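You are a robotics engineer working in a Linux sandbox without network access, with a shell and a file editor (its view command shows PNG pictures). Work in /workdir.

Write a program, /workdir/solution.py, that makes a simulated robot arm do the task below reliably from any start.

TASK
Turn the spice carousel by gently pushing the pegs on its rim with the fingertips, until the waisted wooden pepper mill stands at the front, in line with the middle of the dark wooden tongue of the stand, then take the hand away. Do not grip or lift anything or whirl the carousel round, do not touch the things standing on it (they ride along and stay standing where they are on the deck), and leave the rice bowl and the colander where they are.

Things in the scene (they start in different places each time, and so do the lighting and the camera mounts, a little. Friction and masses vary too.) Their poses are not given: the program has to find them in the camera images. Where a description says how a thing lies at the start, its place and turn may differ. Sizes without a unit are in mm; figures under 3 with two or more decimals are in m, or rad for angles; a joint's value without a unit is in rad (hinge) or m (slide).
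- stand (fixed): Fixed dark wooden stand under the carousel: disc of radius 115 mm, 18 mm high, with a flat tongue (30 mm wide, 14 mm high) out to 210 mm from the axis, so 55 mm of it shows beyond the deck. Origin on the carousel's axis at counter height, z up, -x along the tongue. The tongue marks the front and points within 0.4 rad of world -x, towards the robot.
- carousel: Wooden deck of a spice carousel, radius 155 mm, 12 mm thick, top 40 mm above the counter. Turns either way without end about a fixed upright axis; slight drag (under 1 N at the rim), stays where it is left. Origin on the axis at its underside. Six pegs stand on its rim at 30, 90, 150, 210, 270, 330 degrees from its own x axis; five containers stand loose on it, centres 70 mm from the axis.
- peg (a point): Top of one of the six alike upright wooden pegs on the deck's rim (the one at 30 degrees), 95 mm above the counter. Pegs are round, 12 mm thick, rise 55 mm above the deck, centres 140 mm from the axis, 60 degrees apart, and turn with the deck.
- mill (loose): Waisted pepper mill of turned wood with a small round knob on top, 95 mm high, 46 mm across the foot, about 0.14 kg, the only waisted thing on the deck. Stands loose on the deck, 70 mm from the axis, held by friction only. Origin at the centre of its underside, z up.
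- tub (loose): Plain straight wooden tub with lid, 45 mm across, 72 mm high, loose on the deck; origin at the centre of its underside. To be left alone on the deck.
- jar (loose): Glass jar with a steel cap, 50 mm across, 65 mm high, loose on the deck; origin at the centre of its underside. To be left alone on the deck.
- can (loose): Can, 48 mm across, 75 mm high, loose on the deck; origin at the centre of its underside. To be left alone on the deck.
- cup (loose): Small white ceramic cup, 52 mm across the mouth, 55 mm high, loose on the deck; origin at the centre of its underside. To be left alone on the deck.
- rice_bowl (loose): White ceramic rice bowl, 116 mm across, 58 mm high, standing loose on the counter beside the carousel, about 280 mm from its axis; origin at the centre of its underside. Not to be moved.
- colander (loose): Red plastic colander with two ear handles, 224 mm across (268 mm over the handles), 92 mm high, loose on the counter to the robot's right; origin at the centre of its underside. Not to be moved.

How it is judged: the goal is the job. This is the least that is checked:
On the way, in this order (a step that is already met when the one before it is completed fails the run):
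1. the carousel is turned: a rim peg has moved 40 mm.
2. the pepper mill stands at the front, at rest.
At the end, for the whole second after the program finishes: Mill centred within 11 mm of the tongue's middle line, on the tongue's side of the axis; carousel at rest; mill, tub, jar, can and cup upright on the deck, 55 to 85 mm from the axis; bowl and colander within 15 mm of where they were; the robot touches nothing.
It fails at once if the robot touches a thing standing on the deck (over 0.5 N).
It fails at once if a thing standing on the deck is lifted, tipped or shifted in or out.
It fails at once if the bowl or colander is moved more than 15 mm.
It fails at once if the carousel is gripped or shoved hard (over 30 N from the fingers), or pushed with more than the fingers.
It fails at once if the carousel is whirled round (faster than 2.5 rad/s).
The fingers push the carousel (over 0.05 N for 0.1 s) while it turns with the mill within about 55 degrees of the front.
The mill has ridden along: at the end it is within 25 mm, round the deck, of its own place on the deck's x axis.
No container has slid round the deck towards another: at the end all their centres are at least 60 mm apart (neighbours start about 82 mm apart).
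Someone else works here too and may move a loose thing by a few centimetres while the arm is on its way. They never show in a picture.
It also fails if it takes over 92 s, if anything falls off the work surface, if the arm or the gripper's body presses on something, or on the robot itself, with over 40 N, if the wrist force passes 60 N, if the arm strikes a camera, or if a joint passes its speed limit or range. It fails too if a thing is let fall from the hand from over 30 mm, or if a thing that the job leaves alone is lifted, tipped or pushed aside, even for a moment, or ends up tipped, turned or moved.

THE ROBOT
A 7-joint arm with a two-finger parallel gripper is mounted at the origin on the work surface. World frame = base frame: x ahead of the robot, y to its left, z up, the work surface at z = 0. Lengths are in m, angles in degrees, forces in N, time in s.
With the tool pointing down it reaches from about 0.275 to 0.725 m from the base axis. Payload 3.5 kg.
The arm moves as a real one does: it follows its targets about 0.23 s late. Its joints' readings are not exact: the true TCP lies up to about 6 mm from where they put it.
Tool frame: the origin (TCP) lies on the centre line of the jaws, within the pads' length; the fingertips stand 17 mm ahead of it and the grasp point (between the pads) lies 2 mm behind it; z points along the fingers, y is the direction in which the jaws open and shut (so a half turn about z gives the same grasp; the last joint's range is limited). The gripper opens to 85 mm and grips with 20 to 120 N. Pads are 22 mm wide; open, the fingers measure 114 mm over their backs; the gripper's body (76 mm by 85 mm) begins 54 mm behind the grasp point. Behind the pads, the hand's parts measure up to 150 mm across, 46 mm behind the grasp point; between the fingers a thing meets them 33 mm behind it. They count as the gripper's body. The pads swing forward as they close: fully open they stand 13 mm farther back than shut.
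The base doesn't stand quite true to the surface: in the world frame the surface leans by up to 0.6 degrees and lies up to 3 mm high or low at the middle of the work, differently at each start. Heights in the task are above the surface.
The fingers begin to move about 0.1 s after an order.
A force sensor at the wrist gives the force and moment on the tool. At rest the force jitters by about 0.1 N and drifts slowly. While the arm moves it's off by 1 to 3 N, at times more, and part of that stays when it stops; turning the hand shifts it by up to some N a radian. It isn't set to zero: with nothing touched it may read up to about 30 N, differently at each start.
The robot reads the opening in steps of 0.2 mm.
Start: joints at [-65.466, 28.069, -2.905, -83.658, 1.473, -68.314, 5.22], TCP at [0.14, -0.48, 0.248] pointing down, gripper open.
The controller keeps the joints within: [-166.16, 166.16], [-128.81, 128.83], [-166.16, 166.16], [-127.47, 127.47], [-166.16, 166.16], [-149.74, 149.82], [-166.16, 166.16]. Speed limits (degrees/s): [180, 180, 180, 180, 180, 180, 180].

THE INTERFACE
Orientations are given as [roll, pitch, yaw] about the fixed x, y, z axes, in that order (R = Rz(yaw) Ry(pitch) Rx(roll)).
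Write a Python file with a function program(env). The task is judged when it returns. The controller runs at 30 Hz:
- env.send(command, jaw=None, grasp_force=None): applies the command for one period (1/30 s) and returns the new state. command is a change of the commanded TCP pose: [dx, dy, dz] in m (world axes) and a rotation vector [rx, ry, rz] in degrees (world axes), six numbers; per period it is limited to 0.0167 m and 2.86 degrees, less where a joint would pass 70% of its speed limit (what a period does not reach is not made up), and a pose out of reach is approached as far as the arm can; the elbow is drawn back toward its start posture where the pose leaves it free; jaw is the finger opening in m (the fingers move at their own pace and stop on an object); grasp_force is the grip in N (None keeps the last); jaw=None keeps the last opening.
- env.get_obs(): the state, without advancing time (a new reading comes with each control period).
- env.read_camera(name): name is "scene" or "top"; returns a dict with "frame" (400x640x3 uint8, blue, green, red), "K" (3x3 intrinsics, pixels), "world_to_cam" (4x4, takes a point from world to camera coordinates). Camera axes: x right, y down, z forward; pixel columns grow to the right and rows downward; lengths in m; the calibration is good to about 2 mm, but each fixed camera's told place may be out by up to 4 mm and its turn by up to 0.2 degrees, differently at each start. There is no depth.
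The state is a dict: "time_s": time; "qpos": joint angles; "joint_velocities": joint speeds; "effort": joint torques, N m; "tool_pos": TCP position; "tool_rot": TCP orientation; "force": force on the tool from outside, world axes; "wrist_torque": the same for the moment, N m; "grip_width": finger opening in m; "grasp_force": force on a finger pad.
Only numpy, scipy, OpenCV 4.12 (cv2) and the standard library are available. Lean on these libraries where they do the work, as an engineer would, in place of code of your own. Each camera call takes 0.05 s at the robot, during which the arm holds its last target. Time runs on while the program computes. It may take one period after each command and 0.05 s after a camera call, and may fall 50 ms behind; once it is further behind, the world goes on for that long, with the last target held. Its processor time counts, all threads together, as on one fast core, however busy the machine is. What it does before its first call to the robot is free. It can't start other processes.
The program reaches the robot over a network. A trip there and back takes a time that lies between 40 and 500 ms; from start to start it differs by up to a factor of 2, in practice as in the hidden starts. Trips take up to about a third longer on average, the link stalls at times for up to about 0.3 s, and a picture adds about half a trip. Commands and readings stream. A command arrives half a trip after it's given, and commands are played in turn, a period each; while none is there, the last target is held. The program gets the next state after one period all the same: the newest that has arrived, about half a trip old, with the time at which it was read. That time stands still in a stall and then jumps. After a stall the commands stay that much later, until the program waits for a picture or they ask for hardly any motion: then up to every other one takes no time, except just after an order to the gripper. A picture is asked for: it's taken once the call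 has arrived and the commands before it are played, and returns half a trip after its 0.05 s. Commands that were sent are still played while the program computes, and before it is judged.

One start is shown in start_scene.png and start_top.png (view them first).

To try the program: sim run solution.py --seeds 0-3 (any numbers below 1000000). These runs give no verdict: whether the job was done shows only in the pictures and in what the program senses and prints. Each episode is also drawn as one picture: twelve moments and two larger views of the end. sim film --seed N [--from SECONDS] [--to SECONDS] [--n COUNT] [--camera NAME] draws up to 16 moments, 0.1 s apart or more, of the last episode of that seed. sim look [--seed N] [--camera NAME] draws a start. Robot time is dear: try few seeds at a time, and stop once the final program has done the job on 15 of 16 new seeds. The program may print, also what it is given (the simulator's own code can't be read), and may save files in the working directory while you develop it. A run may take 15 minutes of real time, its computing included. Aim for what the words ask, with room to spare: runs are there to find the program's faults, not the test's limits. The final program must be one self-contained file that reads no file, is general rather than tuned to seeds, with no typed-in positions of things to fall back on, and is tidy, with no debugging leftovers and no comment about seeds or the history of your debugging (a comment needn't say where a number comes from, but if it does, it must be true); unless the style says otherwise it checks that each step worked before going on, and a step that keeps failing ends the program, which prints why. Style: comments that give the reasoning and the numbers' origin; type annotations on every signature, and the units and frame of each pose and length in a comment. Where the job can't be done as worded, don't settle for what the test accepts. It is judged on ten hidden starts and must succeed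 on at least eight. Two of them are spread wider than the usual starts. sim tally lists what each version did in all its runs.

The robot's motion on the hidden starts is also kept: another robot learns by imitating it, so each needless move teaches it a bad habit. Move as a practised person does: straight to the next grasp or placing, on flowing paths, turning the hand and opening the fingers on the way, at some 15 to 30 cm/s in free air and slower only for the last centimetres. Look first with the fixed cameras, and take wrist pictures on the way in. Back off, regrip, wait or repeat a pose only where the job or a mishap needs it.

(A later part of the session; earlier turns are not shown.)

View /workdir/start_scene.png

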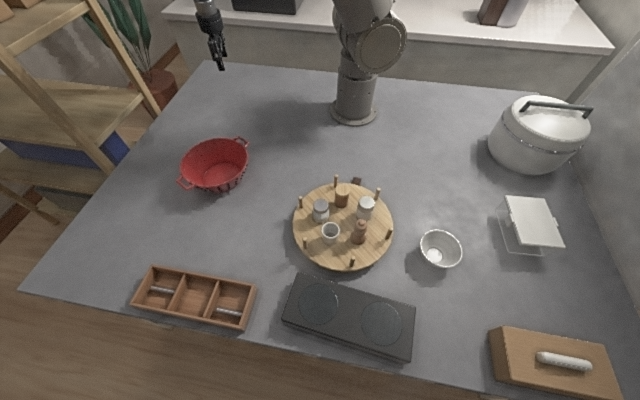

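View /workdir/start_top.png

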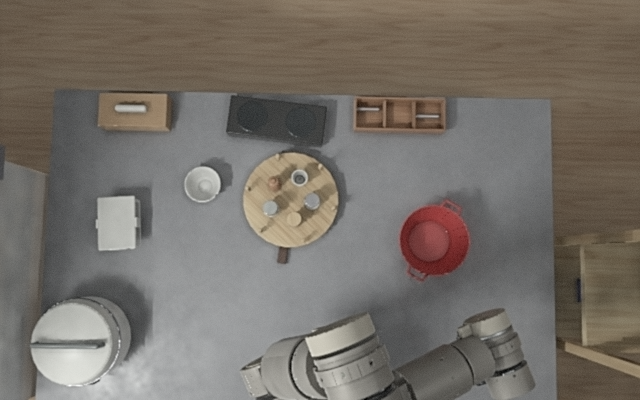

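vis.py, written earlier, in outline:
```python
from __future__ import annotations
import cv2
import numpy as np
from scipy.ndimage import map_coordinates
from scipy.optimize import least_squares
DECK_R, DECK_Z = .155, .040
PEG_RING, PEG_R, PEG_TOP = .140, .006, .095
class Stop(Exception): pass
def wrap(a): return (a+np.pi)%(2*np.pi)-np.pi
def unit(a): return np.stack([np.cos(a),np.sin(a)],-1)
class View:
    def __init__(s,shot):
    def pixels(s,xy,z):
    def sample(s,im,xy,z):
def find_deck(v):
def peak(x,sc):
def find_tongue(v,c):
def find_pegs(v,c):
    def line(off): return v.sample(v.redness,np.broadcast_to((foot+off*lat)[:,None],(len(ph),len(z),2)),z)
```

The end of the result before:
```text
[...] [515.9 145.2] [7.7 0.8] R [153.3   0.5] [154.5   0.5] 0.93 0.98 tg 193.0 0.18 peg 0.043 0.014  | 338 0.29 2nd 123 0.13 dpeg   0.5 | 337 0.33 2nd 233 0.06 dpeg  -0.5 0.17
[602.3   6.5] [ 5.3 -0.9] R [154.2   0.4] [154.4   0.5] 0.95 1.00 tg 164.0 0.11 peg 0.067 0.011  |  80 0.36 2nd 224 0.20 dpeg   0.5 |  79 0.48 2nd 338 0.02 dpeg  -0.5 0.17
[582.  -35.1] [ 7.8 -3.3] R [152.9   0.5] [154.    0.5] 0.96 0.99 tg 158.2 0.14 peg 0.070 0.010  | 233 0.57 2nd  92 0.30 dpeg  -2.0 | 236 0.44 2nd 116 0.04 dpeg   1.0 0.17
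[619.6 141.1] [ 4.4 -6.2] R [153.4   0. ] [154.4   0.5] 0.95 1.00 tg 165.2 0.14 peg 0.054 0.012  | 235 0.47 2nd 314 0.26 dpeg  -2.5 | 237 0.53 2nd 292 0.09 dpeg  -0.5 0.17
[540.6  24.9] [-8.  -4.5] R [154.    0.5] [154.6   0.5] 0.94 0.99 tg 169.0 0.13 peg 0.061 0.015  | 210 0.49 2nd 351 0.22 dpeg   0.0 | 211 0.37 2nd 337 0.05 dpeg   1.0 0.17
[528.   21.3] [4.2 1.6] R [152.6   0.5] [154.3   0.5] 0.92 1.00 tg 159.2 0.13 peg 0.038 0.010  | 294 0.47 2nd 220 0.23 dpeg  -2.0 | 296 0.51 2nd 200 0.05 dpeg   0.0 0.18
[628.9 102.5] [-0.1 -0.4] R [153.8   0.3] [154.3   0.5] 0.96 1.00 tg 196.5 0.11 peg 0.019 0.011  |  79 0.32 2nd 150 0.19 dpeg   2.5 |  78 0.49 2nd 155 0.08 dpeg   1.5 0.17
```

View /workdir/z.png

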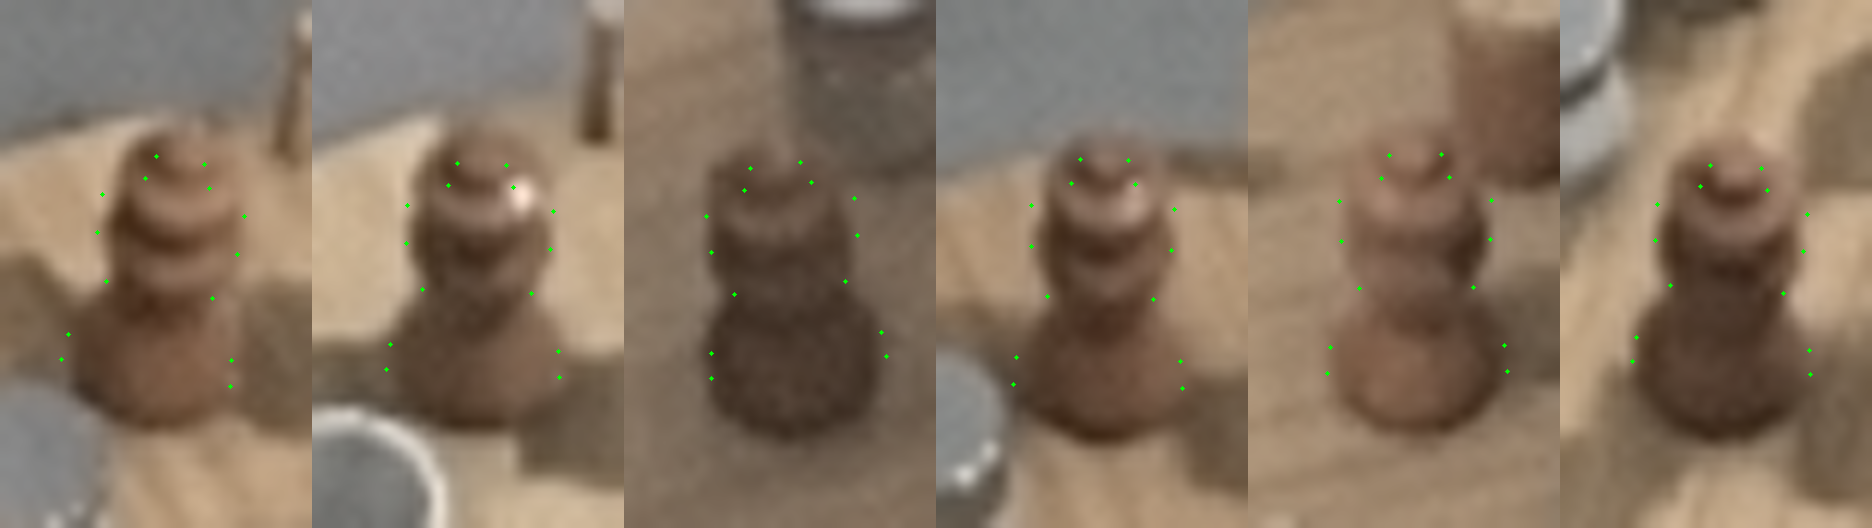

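```bash
cd /workdir; cat > t2.py <<'E'
from vis import *
import glob,time
np.set_printoptions(precision=1,suppress=True,linewidth=150)
def pegs(v,c,mode):
    ph=np.radians(np.arange(0,360,.5))
    foot=c+PEG_RING*unit(ph)
    ray=foot-v.eye[:2]; lat=unit(np.arctan2(ray[:,1],ray[:,0])+np.pi/2)
    z=np.linspace(DECK_Z+.005,PEG_TOP-.003,10)
    def line(im,off): return v.sample(im,np.broadcast_to((foot+off*lat)[:,None],(len(ph),len(z),2)),z)
    def ridge(im):
        m=(line(im,-.002)+line(im,.002))/2; a=m-line(im,-.010); b=m-line(im,.010)
        return a,b
    a,b=ridge(v.redness); a2,b2=ridge(v.light)
    if mode==0: sc=np.clip(((a+b)/2).mean(1),-.02,.08)
    if mode==1: sc=np.clip(np.minimum(a,b),-.02,.08).mean(1)
    if mode==2: sc=np.sqrt(np.clip(9*a*b+a2*b2,0,.1)).mean(1)
    if mode==3:
        g=sum(abs(line(v.light,s*.003)-line(v.light,s*.009))+3*abs(line(v.redness,s*.003)-line(v.redness,s*.009)) for s in(-1,1))
        sc=np.minimum(g,.5).mean(1)
    sc=sc.reshape(6,-1).mean(0); sc-=np.median(sc)
    return ph[:120],sc
for f in sorted(glob.glob('data/s_*.npz')):
    d=np.load(f)
    V=[View({k:d[c+'_'+k] for k in('frame','K','world_to_cam')}) for c in('scene','top')]
    D=[find_deck(v) for v in V]
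    A=np.radians(np.arange(0,360,1.))
    m=A[sum(outline_scores(v,x[0],A,MILL_PROFILE) for v,x in zip(V,D)).argmax()]
    s=''
    for mode in range(4):
        ph,sc=pegs(V[0],D[0][0],mode); p=ph[sc.argmax()]
        s+=' | %5.1f %.3f %.2f'%(np.degrees(wrap(6*(m-p-np.pi/6))/6),sc.max(),sc[abs(wrap(6*(ph-p)))>6*.08].max()/sc.max())
    print(s)
E
python3 t2.py
```

```text
 |   0.5 0.044 0.17 |   0.0 0.039 0.32 |   0.0 0.208 0.30 |   0.0 0.248 0.62
 |  -0.5 0.049 0.15 |  -0.5 0.046 0.16 |  -0.0 0.241 0.38 |  -0.5 0.285 0.82
 |  -1.0 0.048 0.07 |  -1.0 0.044 0.11 |  -1.5 0.228 0.25 |  -0.5 0.271 0.58
 |   0.5 0.022 0.78 |   1.0 0.018 0.68 |   0.5 0.122 0.36 |   0.5 0.268 0.57
 |  -1.5 0.060 0.09 |  -1.0 0.058 0.13 |  -1.0 0.255 0.21 |  -0.5 0.271 0.68
 |   5.5 0.018 0.83 |   5.0 0.015 0.35 |   2.5 0.117 0.61 |   3.0 0.241 0.68
 |   0.0 0.046 0.09 |   0.0 0.037 0.12 |   0.0 0.229 0.28 |  -0.5 0.290 0.80
 |  -0.5 0.047 0.03 |  -0.5 0.041 0.08 |  -0.5 0.251 0.29 |   0.0 0.316 0.80
 |   0.0 0.060 0.15 |   0.5 0.057 0.12 |   0.0 0.256 0.09 |   0.5 0.264 0.66
 |   0.5 0.036 0.23 |   0.5 0.030 0.13 |   0.5 0.202 0.14 |  -0.5 0.247 0.54
 |   0.5 0.062 0.09 |   0.5 0.058 0.11 |   0.5 0.277 0.25 |   1.5 0.308 0.64
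 |   0.0 0.063 0.05 |   0.0 0.052 0.08 |  -0.5 0.273 0.18 |  -1.0 0.326 0.74
 |  -0.5 0.044 0.08 |  -0.5 0.034 0.15 |   0.0 0.194 0.25 |   0.0 0.294 0.63
 |   0.0 0.054 0.16 |   0.0 0.051 0.17 |  -0.5 0.240 0.31 |   0.0 0.240 0.77
 |   0.5 0.030 0.20 |   0.0 0.023 0.15 |   0.5 0.128 0.33 |   0.5 0.291 0.71
 |   2.5 0.012 0.42 |   2.0 0.008 0.53 |   3.0 0.035 0.53 |   3.0 0.107 0.48
```

```bash
cd /workdir; cat > solution.py <<'E'
"""Turn the spice carousel until the pepper mill stands over the stand's tongue.

The fixed cameras give the carousel's axis, the tongue, the mill and the pegs. The hand,
shut and pointing down, drops in behind one peg and walks it round its circle with the
flat back of a finger. The hand rides along with the deck, so the containers never come
nearer to it. It then lifts away and a picture checks the result. A further stroke is
made only if the arm's reach cut the first one short or the mill is not at the front.

Unless a comment says otherwise: lengths in m, angles in rad, times in s, positions in
the world (base) frame, and bearings counted anticlockwise from world +x about the
carousel's axis. A "pose" is [x, y, z, yaw] of the TCP with the tool pointing down.
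"""
from __future__ import annotations

from collections import deque
from dataclasses import dataclass
from typing import Any

import cv2
import numpy as np
from scipy.ndimage import gaussian_filter1d, map_coordinates
from scipy.optimize import least_squares
from scipy.spatial.transform import Rotation

Array = np.ndarray

# ---- The things, from the task's description (heights above the counter) ----
DECK_RADIUS, DECK_TOP, DECK_THICKNESS = 0.155, 0.040, 0.012
PEG_RING, PEG_RADIUS, PEG_TOP = 0.140, 0.006, 0.095
PEG_PITCH = np.pi / 3
MILL_RING, MILL_HEIGHT = 0.070, 0.095
TONGUE_TOP, TONGUE_END, TONGUE_HALF_WIDTH = 0.014, 0.210, 0.015
# (height above the deck, radius) of the mill: foot, waist, head and knob. The foot and
# the overall height are given; the rest was matched to the scene camera's pictures.
MILL_PROFILE = np.array([(0.0, 0.023), (0.012, 0.022), (0.038, 0.014), (0.058, 0.018),
                         (0.074, 0.018), (0.083, 0.008), (0.092, 0.006)])

# ---- The robot, from the task's description ----
PERIOD = 1 / 30
ARM_LAG = 0.23
TIP_AHEAD = 0.017                       # fingertips ahead of the TCP
FINGER_THICKNESS = (0.114 - 0.085) / 2  # width over the backs less the opening
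REACH = (0.295, 0.705)                  # the stated 0.275 to 0.725 less 20 mm each end
WRIST_RANGE = np.radians(150)           # the last joint's 166 degrees less a margin

# ---- The push ----
JAW, GRIP_N = 0.002, 20.0               # shut, without the pads pressing on each other
# From the TCP to the centre of a peg that touches a finger's back, along the tangent.
TOUCH = JAW / 2 + FINGER_THICKNESS + PEG_RADIUS
# TCP heights. The tips reach 20 mm down the peg, about half a pad, so that 9 mm of
# error in height (arm 6, counter 3) neither misses the peg nor brings it to the
# knuckles. In transit they pass 35 mm over the mill, the tallest thing on the way.
PUSH_Z = PEG_TOP - 0.020 + TIP_AHEAD
TRAVEL_Z = DECK_TOP + MILL_HEIGHT + 0.035 + TIP_AHEAD
RUN_IN = 0.035 / PEG_RING               # land 35 mm behind the peg, well beyond any error
BACK_OFF = 0.010 / PEG_RING             # ease 10 mm off the peg while lifting
AIR_SPEED, AIR_RAMP = 0.28, 0.55        # m/s in free air, and the time to get up to it
YAW_SPEED = np.radians(75)              # rad/s; the controller allows 86 degrees/s
MEET_SPEED = 0.06 / PEG_RING            # rad/s: meet the peg at 6 cm/s, without a knock
TURN_SPEED = 0.9                        # rad/s: 13 cm/s at the peg; 2.5 rad/s is whirling
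TURN_ACCEL = 0.9                        # rad/s^2: gentle, so the deck does not coast ahead

# ---- Checks ----
GOOD_ENOUGH = 0.006 / MILL_RING         # 6 of the 11 mm allowed; the rest is for the camera
MAX_STROKES = 5                         # some 8 s each, well inside the 92 s allowed
BUMP_N = 12.0                           # the drag is under 1 N, the sensor's error 1 to 3 N


class Stop(Exception):
    """A step has failed and the program cannot go on; the message says why."""


def wrap(angle: Any, period: float = 2 * np.pi) -> Any:
    """The equivalent angle that is nearest to zero."""
    return (angle + period / 2) % period - period / 2


def unit(bearing: Any) -> Array:
    """Horizontal unit vectors (..., 2) for the given bearings."""
    return np.stack([np.cos(bearing), np.sin(bearing)], axis=-1)


# =====================================================================================
# Seeing
# =====================================================================================

BEARINGS = np.radians(np.arange(0.0, 360.0, 1.0))  # where the mill and pegs are looked for


class View:
    """One calibrated picture, as three feature images that are read at world points."""

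    def __init__(self, shot: dict[str, Any]) -> None:
        to_cam = np.asarray(shot["world_to_cam"])
        self.projection = np.asarray(shot["K"]) @ to_cam[:3]
        self.eye = -to_cam[:3, :3].T @ to_cam[:3, 3]  # the camera's place, world frame
        # The slight blur and the offset keep the ratios quiet in dark pixels.
        frame = cv2.GaussianBlur(np.asarray(shot["frame"], np.float32), (0, 0), 0.6) + 4
        blue, green, red = cv2.split(frame)
        self.warmth = red - blue            # tells wood from the grey counter
        self.redness = np.log(red / green)  # tells the woods apart, in shadow too
        self.light = np.log(green)

    def sample(self, image: Array, xy: Array, z: Any) -> Array:
        """The image's values where the world points xy (..., 2) at heights z appear."""
        p = self.projection
        q = xy @ p[:, :2].T + np.asarray(z)[..., None] * p[:, 2] + p[:, 3]
        return map_coordinates(image, [q[..., 1] / q[..., 2], q[..., 0] / q[..., 2]],
                               order=1, mode="nearest")


def find_axis(view: View) -> Array:
    """The carousel's axis (x, y) as this camera sees it: the centre of the deck's rim."""
    # Roughly: the place in front of the robot where a deck-sized ring of wood has no
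    # wood round it. The colander is warm too, but far redder than any wood.
    cell = 0.005
    grid = np.stack(np.meshgrid(np.arange(0.05, 1.0, cell), np.arange(-0.6, 0.6, cell)), -1)
    warmth = view.sample(view.warmth, grid, DECK_TOP)
    wood = (warmth - np.median(warmth) > 20) & (view.sample(view.redness, grid, DECK_TOP) < 0.6)
    span = np.arange(-38, 39) * cell
    radius = np.hypot(*np.meshgrid(span, span))
    inside = (radius > 0.11) & (radius < DECK_RADIUS - cell)  # beyond the containers
    outside = (radius > DECK_RADIUS + 0.008) & (radius < span[-1])
    match = cv2.filter2D(wood.astype(float), -1, inside / inside.sum() - outside / outside.sum())
    if match.max() < 0.6:  # a deck in full view scores about 0.9
        raise Stop("the carousel's deck is not to be seen")
    axis = grid[np.unravel_index(match.argmax(), match.shape)]

    # Finely: a circle through the steepest fall of warmth along each of 180 spokes.
    spokes = unit(BEARINGS[::2])
    radii = DECK_RADIUS + np.linspace(-0.018, 0.018, 73)
    for _ in range(2):
        along = view.sample(view.warmth, axis + spokes[:, None] * radii[:, None], DECK_TOP)
        fall = along[:, :-8] - along[:, 8:]
        weight = np.maximum(fall - 0.6 * fall.max(1, keepdims=True), 0) + 1e-9
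        rim = axis + spokes * (weight @ radii[4:-4] / weight.sum(1))[:, None]
        # Where the deck's side faces the camera it widens the outline. Being in half
        # shade, it counts for about half its apparent width.
        slant = ((view.eye[:2] - rim) * spokes).sum(1) / (view.eye[2] - DECK_TOP)
        side = np.maximum(slant, 0) * DECK_THICKNESS / 2
        # The robust loss sets aside the spokes that meet a peg, a container or the tongue.
        fit = least_squares(lambda p: np.linalg.norm(rim - p[:2], axis=1) - p[2] - side,
                            [*axis, DECK_RADIUS], loss="cauchy", f_scale=0.001)
        axis = fit.x[:2]
    if abs(fit.x[2] - DECK_RADIUS) > 0.008:
        raise Stop("the disc that was found is not of the deck's size")
    return axis


def find_front(view: View, axis: Array) -> float:
    """The tongue's bearing: a reddish bar of its width just outside the deck."""
    bearings = np.pi + np.radians(np.arange(-45, 45, 0.25))  # twice the stated 0.4 rad
    along = np.linspace(DECK_RADIUS + 0.015, TONGUE_END - 0.005, 8)
    across = np.linspace(-2, 2, 31) * TONGUE_HALF_WIDTH
    points = (axis + unit(bearings)[:, None, None] * along[:, None, None]
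              + unit(bearings + np.pi / 2)[:, None, None] * across[:, None])
    bar = np.clip((TONGUE_HALF_WIDTH - abs(across)) / 0.008, -0.5, 0.5)  # edges blur by 8 mm
    bar -= bar.mean()
    contrast = view.sample(view.redness, points, TONGUE_TOP).mean(1) @ bar / bar[bar > 0].sum()
    if contrast.max() < 0.04:  # the tongue gives 0.1 or more
        raise Stop("the stand's tongue is not to be seen")
    return float(bearings[contrast.argmax()])


def mill_scores(view: View, axis: Array) -> Array:
    """For each of BEARINGS, how well the mill's waisted outline fits there.

    The score is how much redder the outline's inside is than a band round it, as a
    share of the deck's own redness. The straight tub spills into the band at the waist,
    and its lid is no redder than the deck, so it scores much less.
    """
    cell, half, band = 0.002, 110, 0.008
    span = np.arange(-half, half + 1) * cell
    offsets = np.stack(np.meshgrid(span, span), -1)
    redness = view.sample(view.redness, axis + offsets, DECK_TOP)
    deck = np.median(redness[np.linalg.norm(offsets, axis=-1) < PEG_RING])
    # Clipped below, so that grey neighbours count as plain background.
    excess = np.clip(redness / max(deck, 0.05) - 1, 0, 0.8)

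    # Thrown from the camera onto the deck, each level of the mill is a magnified disc.
    heights = np.linspace(0, MILL_PROFILE[-1, 0], 20)
    radii = np.interp(heights, *MILL_PROFILE.T)
    scale = (view.eye[2] - DECK_TOP) / (view.eye[2] - DECK_TOP - heights)
    eye = view.eye[:2] - axis
    scores = []
    for foot in MILL_RING * unit(BEARINGS):
        centres = (eye + (foot - eye) * scale[:, None]) / cell + half
        body, halo = np.zeros((2, *excess.shape), np.uint8)
        for centre, radius in zip(np.rint(centres * 16).astype(int).tolist(), radii * scale):
            cv2.circle(body, centre, round(radius / cell * 16), 1, cv2.FILLED, shift=4)
            cv2.circle(halo, centre, round((radius + band) / cell * 16), 1, cv2.FILLED, shift=4)
        scores.append(cv2.mean(excess, body)[0] - cv2.mean(excess, halo - body)[0])
    return gaussian_filter1d(scores, 1.5, mode="wrap")


def peg_scores(view: View, axis: Array) -> Array:
    """For each of BEARINGS, how well six pegs fit with one of them there.

    A peg is a thin upright that differs the same way from what lies to its left and to
    its right, in colour or brightness. This needs the scene camera's slanting view.
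    """
    feet = axis + PEG_RING * unit(BEARINGS)
    sight = feet - view.eye[:2]
    sideways = unit(np.arctan2(sight[:, 1], sight[:, 0]) + np.pi / 2)
    lines = feet + np.array([-0.010, -0.002, 0.002, 0.010])[:, None, None] * sideways
    heights = np.linspace(DECK_TOP + 0.005, PEG_TOP - 0.003, 10)
    ridge = 0.0
    for image, gain in ((view.redness, 3.0), (view.light, 1.0)):  # to like contrasts
        left, *middle, right = gain * view.sample(image, lines[:, :, None], heights)
        peg = np.mean(middle, axis=0)
        ridge = ridge + (peg - left) * (peg - right)
    scores = np.sqrt(np.clip(ridge, 0, 0.1)).mean(1).reshape(6, -1).mean(0)
    return np.tile(scores - np.median(scores), 6)


def find_mill_and_peg(mill_fit: Array, peg_fit: Array) -> tuple[float, float]:
    """The bearings of the mill and of one peg, from their scores over BEARINGS."""
    # The mill's place is midway between two pegs and no other container's is, so the
    # pegs get a say in which thing is the mill. Each is then measured for itself.
    between_pegs = np.roll(peg_fit, 30)
    place = BEARINGS[(mill_fit + 0.5 * between_pegs).argmax()]
    best = np.where(abs(wrap(BEARINGS - place)) < 0.3, mill_fit, -np.inf).argmax()
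    if mill_fit[best] < 0.15:  # the mill gives 0.25 or more
        raise Stop("the pepper mill is not to be seen")
    mill = BEARINGS[best]
    # The same knowledge tips the balance when flat light makes the pegs faint.
    hint = 0.03 * np.exp(-(wrap(BEARINGS - mill - PEG_PITCH / 2, PEG_PITCH) / 0.1) ** 2)
    return float(mill), float(BEARINGS[(peg_fit + hint).argmax()])


@dataclass
class Carousel:
    """What is known of the carousel."""
    axis: Array        # (x, y) from both cameras, for the arm
    scene_axis: Array  # (x, y) in the scene camera alone: bearings about it shed its offset
    front: float       # bearing of the tongue
    mill: float        # bearing of the mill
    peg: float         # bearing of any one peg

    def turn_left_to_do(self) -> float:
        """The shortest turn, anticlockwise positive, that brings the mill to the front."""
        return float(wrap(self.front - self.mill))


def survey(env: Any) -> Carousel:
    """Find everything in both cameras, while the arm is still out of the way."""
    top, scene = View(env.read_camera("top")), View(env.read_camera("scene"))
    top_axis, scene_axis = find_axis(top), find_axis(scene)
    if np.linalg.norm(top_axis - scene_axis) > 0.025:  # more than their stated errors together
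        raise Stop("the two cameras disagree on where the carousel is")
    mill, peg = find_mill_and_peg(
        (mill_scores(top, top_axis) + mill_scores(scene, scene_axis)) / 2,
        peg_scores(scene, scene_axis))
    # The cameras' errors are independent and of like size, so their mean is best.
    return Carousel((top_axis + scene_axis) / 2, scene_axis, find_front(top, top_axis), mill, peg)


def look_again(env: Any, carousel: Carousel) -> None:
    """Measure the mill and pegs anew; the scene camera sees them past the arm."""
    scene = View(env.read_camera("scene"))
    carousel.mill, carousel.peg = find_mill_and_peg(
        mill_scores(scene, carousel.scene_axis), peg_scores(scene, carousel.scene_axis))


# =====================================================================================
# Planning. A "move" is an (n, 4) array of changes of pose, one for each period.
# =====================================================================================

@dataclass
class Stroke:
    """One push on one peg."""
    axis: Array   # (x, y) of the carousel's axis
    peg: float    # bearing of the peg before the push
    sense: float  # +1 anticlockwise, -1 clockwise
    turn: float   # how far the deck is to turn, positive
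    flip: float   # tool yaw less the peg's bearing: a multiple of pi

    def poses(self, turned: Any) -> Array:
        """Poses (..., 4) with a finger's back flat on the peg after it has turned so far.

        The jaws open along the tangent. That puts the pad's 22 mm width across the peg's
        track and keeps the wide knuckles over the rim, away from the containers.
        """
        bearing = self.peg + self.sense * np.asarray(turned)
        xy = self.axis + PEG_RING * unit(bearing) - self.sense * TOUCH * unit(bearing + np.pi / 2)
        return np.stack([xy[..., 0], xy[..., 1], np.full_like(bearing, PUSH_Z),
                         bearing + self.flip], axis=-1)


def choose_stroke(carousel: Carousel, pose: Array) -> Stroke:
    """The quickest stroke from this pose, of all pegs, both senses and both fingers."""
    best, least = None, np.inf
    for sense in (1.0, -1.0):
        needed = (sense * carousel.turn_left_to_do()) % (2 * np.pi)
        turned = np.linspace(-RUN_IN, needed, 200)
        for peg in wrap(carousel.peg + PEG_PITCH * np.arange(6)):
            for flip in (-np.pi, 0.0, np.pi):
                stroke = Stroke(carousel.axis, peg, sense, needed, flip)
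                poses = stroke.poses(turned)
                reach = np.hypot(poses[:, 0], poses[:, 1])
                # The last joint stands near zero when the yaw equals the arm's heading.
                wrist = poses[:, 3] - np.arctan2(poses[:, 1], poses[:, 0])
                blocked = (reach < REACH[0]) | (reach > REACH[1]) | (abs(wrist) > WRIST_RANGE)
                cost = needed / TURN_SPEED + transit_time(poses[0] - pose)
                if blocked.any():
                    stroke.turn = turned[blocked.argmax()] - 0.05
                    if stroke.turn < PEG_PITCH / 2:
                        continue
                    cost += 4.0 + needed - stroke.turn  # a second stroke; leave it little to do
                # Ending on the far half would put the hand between scene camera and mill.
                cost += 5.0 * max(0.0, np.cos(peg + sense * stroke.turn) - 0.2)
                if cost < least:
                    best, least = stroke, cost
    if best is None:
        raise Stop("no peg is within the arm's reach")
    return best


def transit_time(change: Array) -> float:
    """How long a change of pose takes at full speed."""
    return float(max(np.linalg.norm(change[:3]) / AIR_SPEED, abs(change[3]) / YAW_SPEED))


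def glide(change: Array) -> Array:
    """A straight move by this change of pose: steady speed with rounded ramps."""
    steady = np.ones(int(max(transit_time(change), 0.2) / PERIOD) + 1)
    speed = np.convolve(steady, np.hanning(round(AIR_RAMP / PERIOD) + 2)[1:-1])
    return np.outer(speed / speed.sum(), change)


def sweep(stroke: Stroke) -> Array:
    """The move along the pegs' circle: meet the peg slowly, speed up, ease to a stop."""
    turned = np.linspace(-RUN_IN, stroke.turn, 600)
    middles = (turned[1:] + turned[:-1]) / 2
    sure_to_touch = 0.010 / PEG_RING  # the peg may be met up to 10 mm later than planned
    speed = np.minimum.reduce([
        np.sqrt(4 * TURN_ACCEL * (middles + RUN_IN)),  # brisker, as nothing is touched yet
        np.sqrt(MEET_SPEED ** 2 + 2 * TURN_ACCEL * np.maximum(middles - sure_to_touch, 0)),
        np.full_like(middles, TURN_SPEED),
        np.sqrt(2 * TURN_ACCEL * (stroke.turn - middles))])
    times = np.r_[0, np.cumsum(np.diff(turned) / speed)]
    ticks = np.arange(0, times[-1] + PERIOD, PERIOD)
    return np.diff(stroke.poses(np.interp(ticks, times, turned)), axis=0)


def blend(first: Array, second: Array, overlap: float) -> Array:
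    """One move after the other, the second starting so many seconds early to round the corner."""
    shared = min(round(overlap / PERIOD), len(first), len(second))
    both = np.zeros((len(first) + len(second) - shared, 4))
    both[:len(first)] += first
    both[len(first) - shared:] += second
    return both


def rise(height: float) -> Array:
    """The change of pose that goes straight up by this height."""
    return np.array([0.0, 0.0, height, 0.0])


def stroke_move(stroke: Stroke, pose: Array) -> Array:
    """From this pose over to the peg, down, round with it, and up off it again."""
    lift = rise(TRAVEL_Z - PUSH_Z)
    move = blend(glide(stroke.poses(-RUN_IN) + lift - pose), glide(-lift), 0.55)
    move = blend(move, sweep(stroke), 0.35)
    ease_off = stroke.poses(stroke.turn - BACK_OFF) - stroke.poses(stroke.turn)
    return blend(move, glide(lift + ease_off), 0.0)


def clear_move(axis: Array, pose: Array) -> Array:
    """From a pose above the rim, out past the deck's edge and a little higher."""
    outward = pose[:2] - axis
    xy = pose[:2] + 0.06 * outward / np.linalg.norm(outward)
    xy *= np.clip(np.linalg.norm(xy), *REACH) / np.linalg.norm(xy)
    return glide(np.r_[xy - pose[:2], 0.03, 0.0])


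# =====================================================================================
# Moving
# =====================================================================================

class Arm:
    """Plays moves, keeps count of the commanded pose and watches the arm as it goes."""

    def __init__(self, env: Any) -> None:
        self.env = env
        self.state = env.get_obs()
        self.pose = np.r_[self.state["tool_pos"], np.radians(self.state["tool_rot"][2])]
        self.forces: deque[Array] = deque(maxlen=30)  # the last second's readings, N

    def step(self, change: Array) -> None:
        """Command one period's change of pose, with the fingers shut or shutting."""
        self.state = self.env.send([*change[:3], 0.0, 0.0, np.degrees(change[3])],
                                   jaw=JAW, grasp_force=GRIP_N)
        self.pose = self.pose + change
        self.forces.append(np.asarray(self.state["force"]))

    def play(self, move: Array) -> bool:
        """Play a move. After a bump, break off, lift clear and return False."""
        for change in move:
            if self.pose[2] < TRAVEL_Z - 0.03 and self.state["grip_width"] > JAW + 0.008:
                raise Stop("the fingers did not shut")
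            self.step(change)
            # The sensor has no true zero, so a bump shows against its recent readings.
            if np.linalg.norm(self.forces[-1] - np.median(self.forces, axis=0)) > BUMP_N:
                for escape in glide(rise(max(TRAVEL_Z - self.pose[2], 0.0))):
                    self.step(escape)
                return False
        return True

    def check_arrival(self) -> None:
        """Make sure that the arm has come to where it was sent."""
        for _ in range(45):
            if np.linalg.norm(self.state["tool_pos"] - self.pose[:3]) < 0.015:
                return
            self.step(np.zeros(4))
        raise Stop("the arm did not follow its commands")


def turn_mill_to_front(env: Any) -> None:
    """Look, push and check, until the mill is seen at the front."""
    carousel = survey(env)
    arm = Arm(env)
    move = np.zeros((0, 4))  # planned and not yet played
    for _ in range(MAX_STROKES):
        pose = arm.pose + move.sum(0)
        stroke = choose_stroke(carousel, pose)
        move = blend(move, stroke_move(stroke, pose), 0.4)
        carousel.mill += stroke.sense * stroke.turn
        carousel.peg += stroke.sense * stroke.turn
        if abs(carousel.turn_left_to_do()) > GOOD_ENOUGH:
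            continue  # cut short by the arm's reach: flow on to another peg
        move = blend(move, clear_move(carousel.axis, arm.pose + move.sum(0)), 0.5)
        if not arm.play(move):
            print("The hand bumped into something; it has lifted off to look again.")
        move = move[:0]
        look_again(env, carousel)
        arm.check_arrival()
        off = carousel.turn_left_to_do()
        print(f"The mill is {abs(off) * MILL_RING * 1000:.1f} mm from the front.")
        if abs(off) <= GOOD_ENOUGH:
            return
    raise Stop(f"the mill is still not at the front after {MAX_STROKES} strokes")


def program(env: Any) -> None:
    """Entry point: do the job, or print why it could not be done."""
    try:
        turn_mill_to_front(env)
    except Stop as reason:
        print(f"Stopped: {reason}.")
E
cat > t3.py <<'E'
from solution import *
import glob,time
np.set_printoptions(precision=3,suppress=True,linewidth=150)
class E:
    def __init__(s,f): s.d=np.load(f)
    def read_camera(s,c): return {k:s.d[c+'_'+k] for k in('frame','K','world_to_cam')}
for i,f in enumerate(sorted(glob.glob('data/s_*.npz'))):
    e=E(f);t0=time.process_time();c=survey(e);t=time.process_time()-t0
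    p=np.array([.14,-.48,.248,np.radians(-73.7)])
    s=choose_stroke(c,p); m=stroke_move(s,p); P=p+m.cumsum(0); r=np.hypot(P[:,0],P[:,1])
    m0,p0=c.mill,c.peg; need=c.turn_left_to_do(); look_again(e,c)
    print(i,c.axis,'need %.0f peg %.0f turn %.0f flip %.0f T %.1f r %.3f %.3f vmax %.2f w %.2f'%(*np.degrees([need,s.peg%(2*np.pi),s.sense*s.turn,s.flip]),len(m)/30,r.min(),r.max(),np.linalg.norm(m[:,:3],axis=1).max()*30,np.degrees(abs(m[:,3]).max())),np.degrees([wrap(c.mill-m0),wrap(m0-p0-np.pi/6,np.pi/3)]),'%.2f'%t)
E
python3 t3.py
cat > mkdev.py <<'E'
# dev wrapper: the solution plus logging, and an extra look from a parked pose
import sys
src=open('solution.py').read()
src+='''

import pickle, time as _t
_program=program
class _Log:
    def __init__(s,env): s.e=env; s.log=[]; s.pics=[]
    def get_obs(s): return s.e.get_obs()
    def send(s,c,jaw=None,grasp_force=None):
        o=s.e.send(c,jaw=jaw,grasp_force=grasp_force); s.log.append((list(c),dict(o))); return o
    def read_camera(s,n):
        r=s.e.read_camera(n); s.pics.append((n,len(s.log),dict(r))); return r
def program(env):
    L=_Log(env); o0=dict(env.get_obs())
    _program(L); tend=env.get_obs()['time_s']; n=len(L.log)
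    L.read_camera('top')
    name='/workdir/logs/r_%d.pkl'%int(_t.time()*1000)
    pickle.dump(dict(o0=o0,log=L.log,pics=L.pics,tend=tend),open(name,'wb')); print(name,tend)
'''
open('dev.py','w').write(src)
E
mkdir -p logs; python3 mkdev.py
```

```text
0 [0.547 0.08 ] need -56 peg 187 turn -56 flip 180 T 5.9 r 0.362 0.500 vmax 0.28 w 1.72 [-1.  1.] 0.15
1 [0.518 0.012] need -154 peg 265 turn -154 flip 180 T 8.1 r 0.377 0.575 vmax 0.24 w 2.47 [0. 0.] 0.15
2 [ 0.557 -0.126] need 117 peg 132 turn 117 flip -180 T 7.2 r 0.402 0.547 vmax 0.28 w 1.72 [ 1. -1.] 0.15
3 [0.516 0.039] need -84 peg 237 turn -84 flip 180 T 6.4 r 0.376 0.501 vmax 0.26 w 2.46 [0. 1.] 0.15
4 [0.622 0.014] need -52 peg 193 turn -52 flip 180 T 5.8 r 0.424 0.512 vmax 0.28 w 1.72 [0. 0.] 0.15
5 [0.569 0.054] need 89 peg 167 turn 89 flip -180 T 7.0 r 0.343 0.520 vmax 0.28 w 1.72 [1. 2.] 0.15
6 [ 0.58  -0.046] need -133 peg 217 turn -133 flip 180 T 7.1 r 0.440 0.581 vmax 0.28 w 2.36 [-1.  0.] 0.16
7 [0.576 0.127] need -88 peg 219 turn -88 flip 180 T 6.7 r 0.403 0.517 vmax 0.28 w 1.92 [0. 0.] 0.16
8 [0.6   0.046] need 63 peg 220 turn 63 flip 180 T 6.1 r 0.383 0.618 vmax 0.28 w 1.72 [1. 0.] 0.15
9 [0.52  0.146] need -145 peg 248 turn -145 flip 180 T 7.8 r 0.398 0.543 vmax 0.28 w 2.33 [1. 0.] 0.16
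10 [0.605 0.006] need 85 peg 169 turn 85 flip -180 T 6.8 r 0.371 0.559 vmax 0.28 w 1.72 [1. 0.] 0.15
11 [ 0.586 -0.037] need -77 peg 206 turn -77 flip 180 T 6.0 r 0.444 0.514 vmax 0.28 w 2.15 [-1. -1.] 0.16
12 [0.621 0.138] need -71 peg 207 turn -71 flip 180 T 6.5 r 0.403 0.551 vmax 0.28 w 1.72 [ 0. -1.] 0.15
13 [0.537 0.023] need -41 peg 180 turn -41 flip 180 T 5.5 r 0.366 0.500 vmax 0.28 w 1.55 [0. 0.] 0.16
14 [0.53  0.022] need -137 peg 266 turn -137 flip 180 T 7.7 r 0.389 0.587 vmax 0.25 w 2.49 [-1.  0.] 0.16
15 [0.629 0.102] need 119 peg 166 turn 119 flip -180 T 7.8 r 0.357 0.644 vmax 0.28 w 1.72 [1. 2.] 0.16
```

```bash
cd /workdir; sim run dev.py --seeds 0-1; ls pics
```

```text
seed 0: ran (11.58 s, 0.12 s of it while the program computed)
  peaks (forces smoothed over 0.04 s; joint_speed as a share of its limit): {'wrist_N': 1.45, 'joint_speed': 0.35}
  printed:
    The mill is 0.3 mm from the front.
    /workdir/logs/r_1799213320523.pkl 9.4
seed 1: ran (12.44 s, 0.11 s of it while the program computed)
  peaks (forces smoothed over 0.04 s; joint_speed as a share of its limit): {'wrist_N': 1.39, 'joint_speed': 0.34}
  printed:
    The mill is 2.7 mm from the front.
    /workdir/logs/r_1799213321182.pkl 10.2917
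seed 0 drawn, picture: /workdir/pics/film_18_0.png
seed 1 drawn, picture: /workdir/pics/film_18_1.png
2 run
film_18_0.png
film_18_1.png
look_1.png
look_2.png
```

View /workdir/pics/film_18_1.png

```bash
cd /workdir; cat > an.py <<'E'
import pickle,sys,glob
from solution import *
np.set_printoptions(precision=1,suppress=True,linewidth=170)
f=sorted(glob.glob('logs/r_*.pkl'))[int(sys.argv[1])]
d=pickle.load(open(f,'rb'))
o0=d['o0']; C=np.array([c for c,o in d['log']]); P=o0['tool_pos']+C[:,:3].cumsum(0); Y=o0['tool_rot'][2]+C[:,5].cumsum()
for i in range(0,len(C),6):
    o=d['log'][i][1]
    dist=np.linalg.norm(P[:i+1]-o['tool_pos'],axis=1); j=dist.argmin()
    print(i,'%.2f'%o['time_s'],P[i]*1e3,'lag',i-j,(o['tool_pos']-P[j])*1e3,'rot',np.r_[wrap(o['tool_rot'][0]-180,360),o['tool_rot'][1],o['tool_rot'][2]-Y[j]],'F',o['force']-o0['force'],'w %.4f'%o['grip_width'],'q7 %.0f'%o['qpos'][6])
E
python3 an.py 1
```

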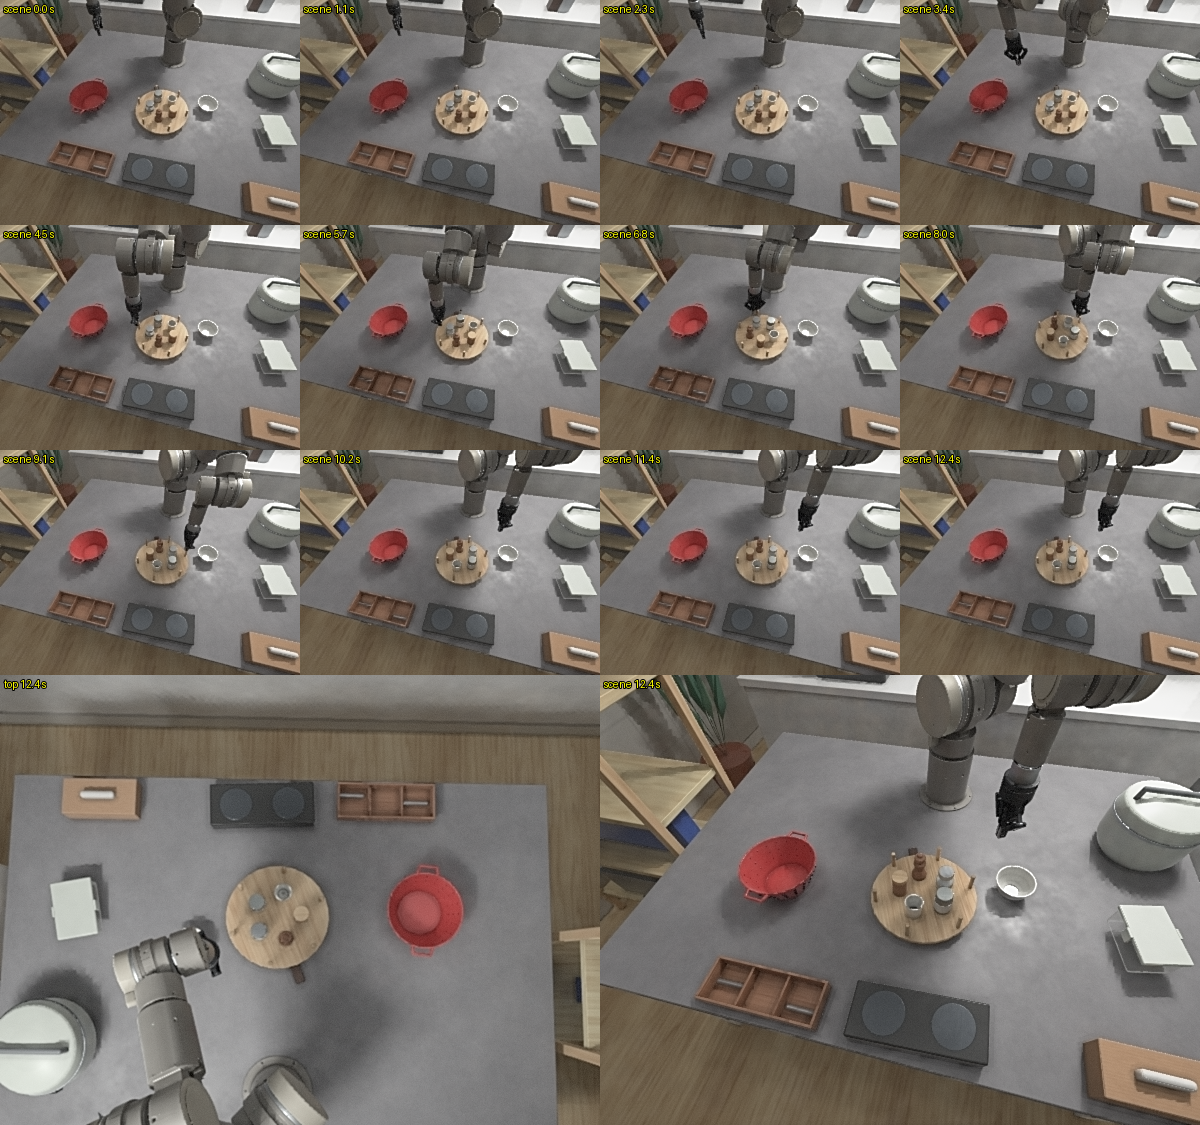

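```text
0 1.18 [ 140.7 -479.8  248. ] lag 0 [-0.  -0.1  0.1] rot [ 0.1  0.  -0. ] F [-0.1  0.2  0.1] w 0.0853 q7 5
6 1.42 [ 146.8 -474.7  247.1] lag 6 [-0.  -0.1  0.1] rot [ 0.1  0.  -0. ] F [-0.   0.1 -0. ] w 0.0853 q7 5
12 1.52 [ 173.9 -451.7  243.2] lag 12 [-0.  -0.1  0.1] rot [ 0.1  0.  -0. ] F [-0.2  0.1  0. ] w 0.0853 q7 5
18 1.80 [ 209.9 -421.2  238. ] lag 18 [-0.  -0.1  0.1] rot [ 0.1  0.  -0. ] F [-0.1  0.   0.1] w 0.0720 q7 5
24 2.02 [ 246.  -390.6  232.7] lag 20 [0.9 0.7 0.6] rot [ 0.  -0.1  1. ] F [-0.9 -0.4  0. ] w 0.0400 q7 4
30 2.15 [ 282.1 -360.   227.5] lag 21 [-1.7 -1.3  0.5] rot [ 0.  -0.  -0.2] F [ 0.1  0.9 -0.3] w 0.0189 q7 1
36 2.42 [ 318.2 -329.4  222.3] lag 20 [2.3 1.2 0.7] rot [ 0.  -0.1  0.9] F [0.9 0.8 0. ] w 0.0020 q7 -9
42 2.59 [ 354.4 -298.7  217. ] lag 21 [1.9 0.7 0.9] rot [ 0.  -0.1  0.7] F [ 1.5  3.  -0. ] w 0.0020 q7 -15
48 2.81 [ 390.5 -268.1  211.8] lag 20 [-1.3 -2.   1.5] rot [-0.  -0.1 -0.6] F [1.4 3.1 0.9] w 0.0020 q7 -24
54 3.02 [ 426.6 -237.5  206.6] lag 20 [ 0.1 -0.8  1.4] rot [-0.1 -0.1  0. ] F [ 1.6  4.2 -0.3] w 0.0020 q7 -32
60 3.20 [ 462.7 -206.9  201.3] lag 21 [3.1 1.6 1.5] rot [-0.1 -0.1  1.3] F [ 2.   5.4 -1. ] w 0.0020 q7 -39
66 3.36 [ 498.8 -176.3  196.1] lag 22 [1.6 0.2 2.6] rot [-0.2 -0.1  0.6] F [-0.3  5.8 -0. ] w 0.0020 q7 -46
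72 3.62 [ 534.5 -146.1  189.4] lag 20 [-0.9 -0.7  1.9] rot [-0.2 -0.   0.1] F [-0.1  6.6 -0.9] w 0.0020 q7 -56
78 3.78 [ 558.2 -126.   162.8] lag 21 [-0.7 -0.8  1.9] rot [-0.2  0.   0.1] F [-0.7  7.9  0.3] w 0.0020 q7 -63
84 4.02 [ 562.1 -122.7  116.7] lag 20 [-0.8 -0.8  1.7] rot [-0.2  0.1  0.1] F [-2.8  7.7 -0.6] w 0.0020 q7 -74
90 4.22 [ 556.  -124.5   93.5] lag 20 [-0.9 -1.1  0.7] rot [-0.2  0.1 -0.2] F [-2.9  7.1  0.4] w 0.0020 q7 -82
96 4.38 [ 544.2 -127.3   91.9] lag 22 [-0.2  0.1 -4.2] rot [-0.1  0.1  0.1] F [-3.9  7.9  1.5] w 0.0020 q7 -88
102 4.53 [ 532.2 -129.    91.9] lag 23 [-2.9 -1.6 -0.2] rot [-0.2 -0.  -1.5] F [-3.3  8.2  0.3] w 0.0020 q7 -91
108 4.82 [ 520.1 -129.7   91.9] lag 22 [-3.2 -0.5 -0.9] rot [-0.1 -0.  -1.3] F [-4.   7.1 -0.7] w 0.0020 q7 -91
114 5.03 [ 506.5 -129.2   91.9] lag 20 [-0.5 -0.   3.1] rot [-0.1  0.  -0.1] F [-4.   6.9  0.4] w 0.0020 q7 -89
120 5.20 [ 488.1 -126.5   91.9] lag 20 [ 0.4  0.5 -0. ] rot [ 0.1 -0.   0.7] F [-3.9  7.4  0. ] w 0.0020 q7 -87
126 5.42 [ 465.5 -119.5   91.9] lag 20 [0.1 0.2 0.4] rot [-0.  -0.   0.3] F [-2.8  7.3 -0.7] w 0.0020 q7 -84
132 5.62 [ 442.8 -108.    91.9] lag 20 [-0.3  0.3  0.3] rot [-0.  -0.   0.1] F [-2.2  8.4  0.3] w 0.0020 q7 -80
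138 5.81 [422.6 -92.6  91.9] lag 20 [0.8 0.3 0.4] rot [-0.  -0.   0.4] F [-1.6  7.8 -0.1] w 0.0020 q7 -76
144 6.02 [405.4 -73.8  91.9] lag 20 [0.7 0.5 0.5] rot [-0.1 -0.1  0.3] F [-0.6  8.2 -0.1] w 0.0020 q7 -69
150 6.21 [391.9 -52.2  91.9] lag 21 [-1.2  1.6  0.7] rot [-0.1 -0.1 -0.7] F [-0.1  7.7  0.4] w 0.0020 q7 -62
156 6.41 [382.4 -28.5  91.9] lag 21 [0.9 0.4 0.9] rot [-0.1 -0.1  0.2] F [1.  7.3 0.4] w 0.0020 q7 -54
162 6.62 [377.4  -3.6  91.9] lag 21 [0.4 1.2 1. ] rot [-0.1 -0.1 -0.2] F [ 1.5  6.3 -0.1] w 0.0020 q7 -44
168 6.80 [376.9  21.9  91.9] lag 22 [0.2 2.  1.1] rot [-0.  -0.2 -0.6] F [ 1.2  6.1 -1. ] w 0.0020 q7 -36
174 6.99 [380.9  47.   91.9] lag 22 [1.2 1.1 1.7] rot [ 0.  -0.3 -0.2] F [ 1.4  4.7 -1. ] w 0.0020 q7 -26
180 7.19 [389.4  71.   91.9] lag 22 [1.8 1.2 2.3] rot [ 0.1 -0.4 -0.2] F [ 1.8  4.5 -0.2] w 0.0020 q7 -14
186 7.40 [402.1  93.1  91.9] lag 22 [0.2 1.6 1.6] rot [ 0.1 -0.2 -0.6] F [1.9 2.8 0.1] w 0.0020 q7 -2
192 7.62 [416.6 110.7  91.9] lag 21 [0.3 0.3 1.5] rot [ 0.2 -0.2 -0.2] F [ 1.5  2.2 -0.1] w 0.0020 q7 11
198 7.80 [429.7 122.6  91.9] lag 22 [0.5 1.2 1.5] rot [ 0.2 -0.1 -0.6] F [1.2 1.4 1.1] w 0.0020 q7 22
204 8.02 [439.9 130.   91.9] lag 21 [-0.7 -0.9  1.3] rot [ 0.2 -0.   0.2] F [1.1 1.5 0.8] w 0.0020 q7 35
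210 8.19 [446.3 134.   91.9] lag 22 [-0.8 -0.4  1.1] rot [0.2 0.  0.1] F [ 1.   1.3 -0.2] w 0.0020 q7 45
216 8.41 [448.4 135.3  92. ] lag 22 [-0.4  0.7  0.9] rot [ 0.2  0.1 -0.3] F [1.1 0.  0.5] w 0.0020 q7 56
222 8.59 [447.6 134.8 100.7] lag 23 [-0.2  0.9  1. ] rot [ 0.2  0.1 -0.8] F [-0.5  1.2 -0.6] w 0.0020 q7 63
228 8.80 [444.  132.8 139.5] lag 23 [-0.9  1.4  1.1] rot [ 0.2  0.1 -0.5] F [ 0.2 -0.4  0. ] w 0.0020 q7 69
234 9.03 [434.3 139.9 183.8] lag 24 [-1.1  1.   0.3] rot [ 0.   0.1 -0.4] F [-0.1  0.2  0.4] w 0.0020 q7 73
240 9.19 [415.5 166.6 208.9] lag 21 [-1.8 -0.   0.5] rot [-0.1  0.   0.2] F [ 0.2  0.2 -0.8] w 0.0020 q7 74
246 9.42 [407.  179.5 216.7] lag 20 [-1.8 -0.9 -3.3] rot [-0.2  0.  -0.3] F [ 0.1  0.5 -0.9] w 0.0020 q7 75
```

```bash
cd /workdir; cat > hand.py <<'E'
import numpy as np, pickle
from scipy.spatial.transform import Rotation as R
def program(env):
    o=env.get_obs(); p=o['tool_pos']; r0=R.from_euler('xyz',o['tool_rot'],degrees=True)
    r1=R.from_euler('y',-45,degrees=True)*R.from_euler('xyz',[180,0,0],degrees=True)
    d=np.r_[np.array([.76,.04,.46])-p,(r1*r0.inv()).as_rotvec(degrees=True)]
    w=np.hanning(130); w/=w.sum()
    for k in w: env.send(d*k,jaw=.002,grasp_force=20)
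    for k in range(20): env.send(np.zeros(6))
    s=env.read_camera('scene'); o=env.send(np.zeros(6))
    pickle.dump((dict(s),dict(o)),open('/workdir/hand.pkl','wb')); print(o['tool_pos'],o['tool_rot'])
E
sim run hand.py --seeds 1; python3 -c "
import pickle,cv2,numpy as np
from scipy.spatial.transform import Rotation as R
s,o=pickle.load(open('hand.pkl','rb'));P=s['K']@s['world_to_cam'][:3];r=R.from_euler('xyz',o['tool_rot'],degrees=True)
def px(q):
    w=P@np.r_[o['tool_pos']+r.apply(q),1];return w[:2]/w[2]
u=px([0,0,-.02]).astype(int)
im=s['frame'][u[1]-55:u[1]+55,u[0]-60:u[0]+60]
im=cv2.resize((255*(im/255.)**.6).astype(np.uint8),None,fx=9,fy=9,interpolation=cv2.INTER_CUBIC)
for z in np.arange(0,.061,.01):
  for y in(-.0155,.0155):
    q=(px([0,y,.017-z])-u+[60.5,55.5])*9;cv2.circle(im,q.astype(int).tolist(),3,(0,255,0),-1)
cv2.imwrite('z.png',im)"
```

View /workdir/z.png

```text
seed 1: ran (7.3 s)
  peaks (forces smoothed over 0.04 s; joint_speed as a share of its limit): {'wrist_N': 0.49, 'joint_speed': 0.2}
  printed:
    [0.75893657 0.03976942 0.46021926] [ 1.79960222e+02 -4.50156947e+01 -8.16758869e-02]
seed 1 drawn, picture: /workdir/pics/film_19_1.png
1 run
```

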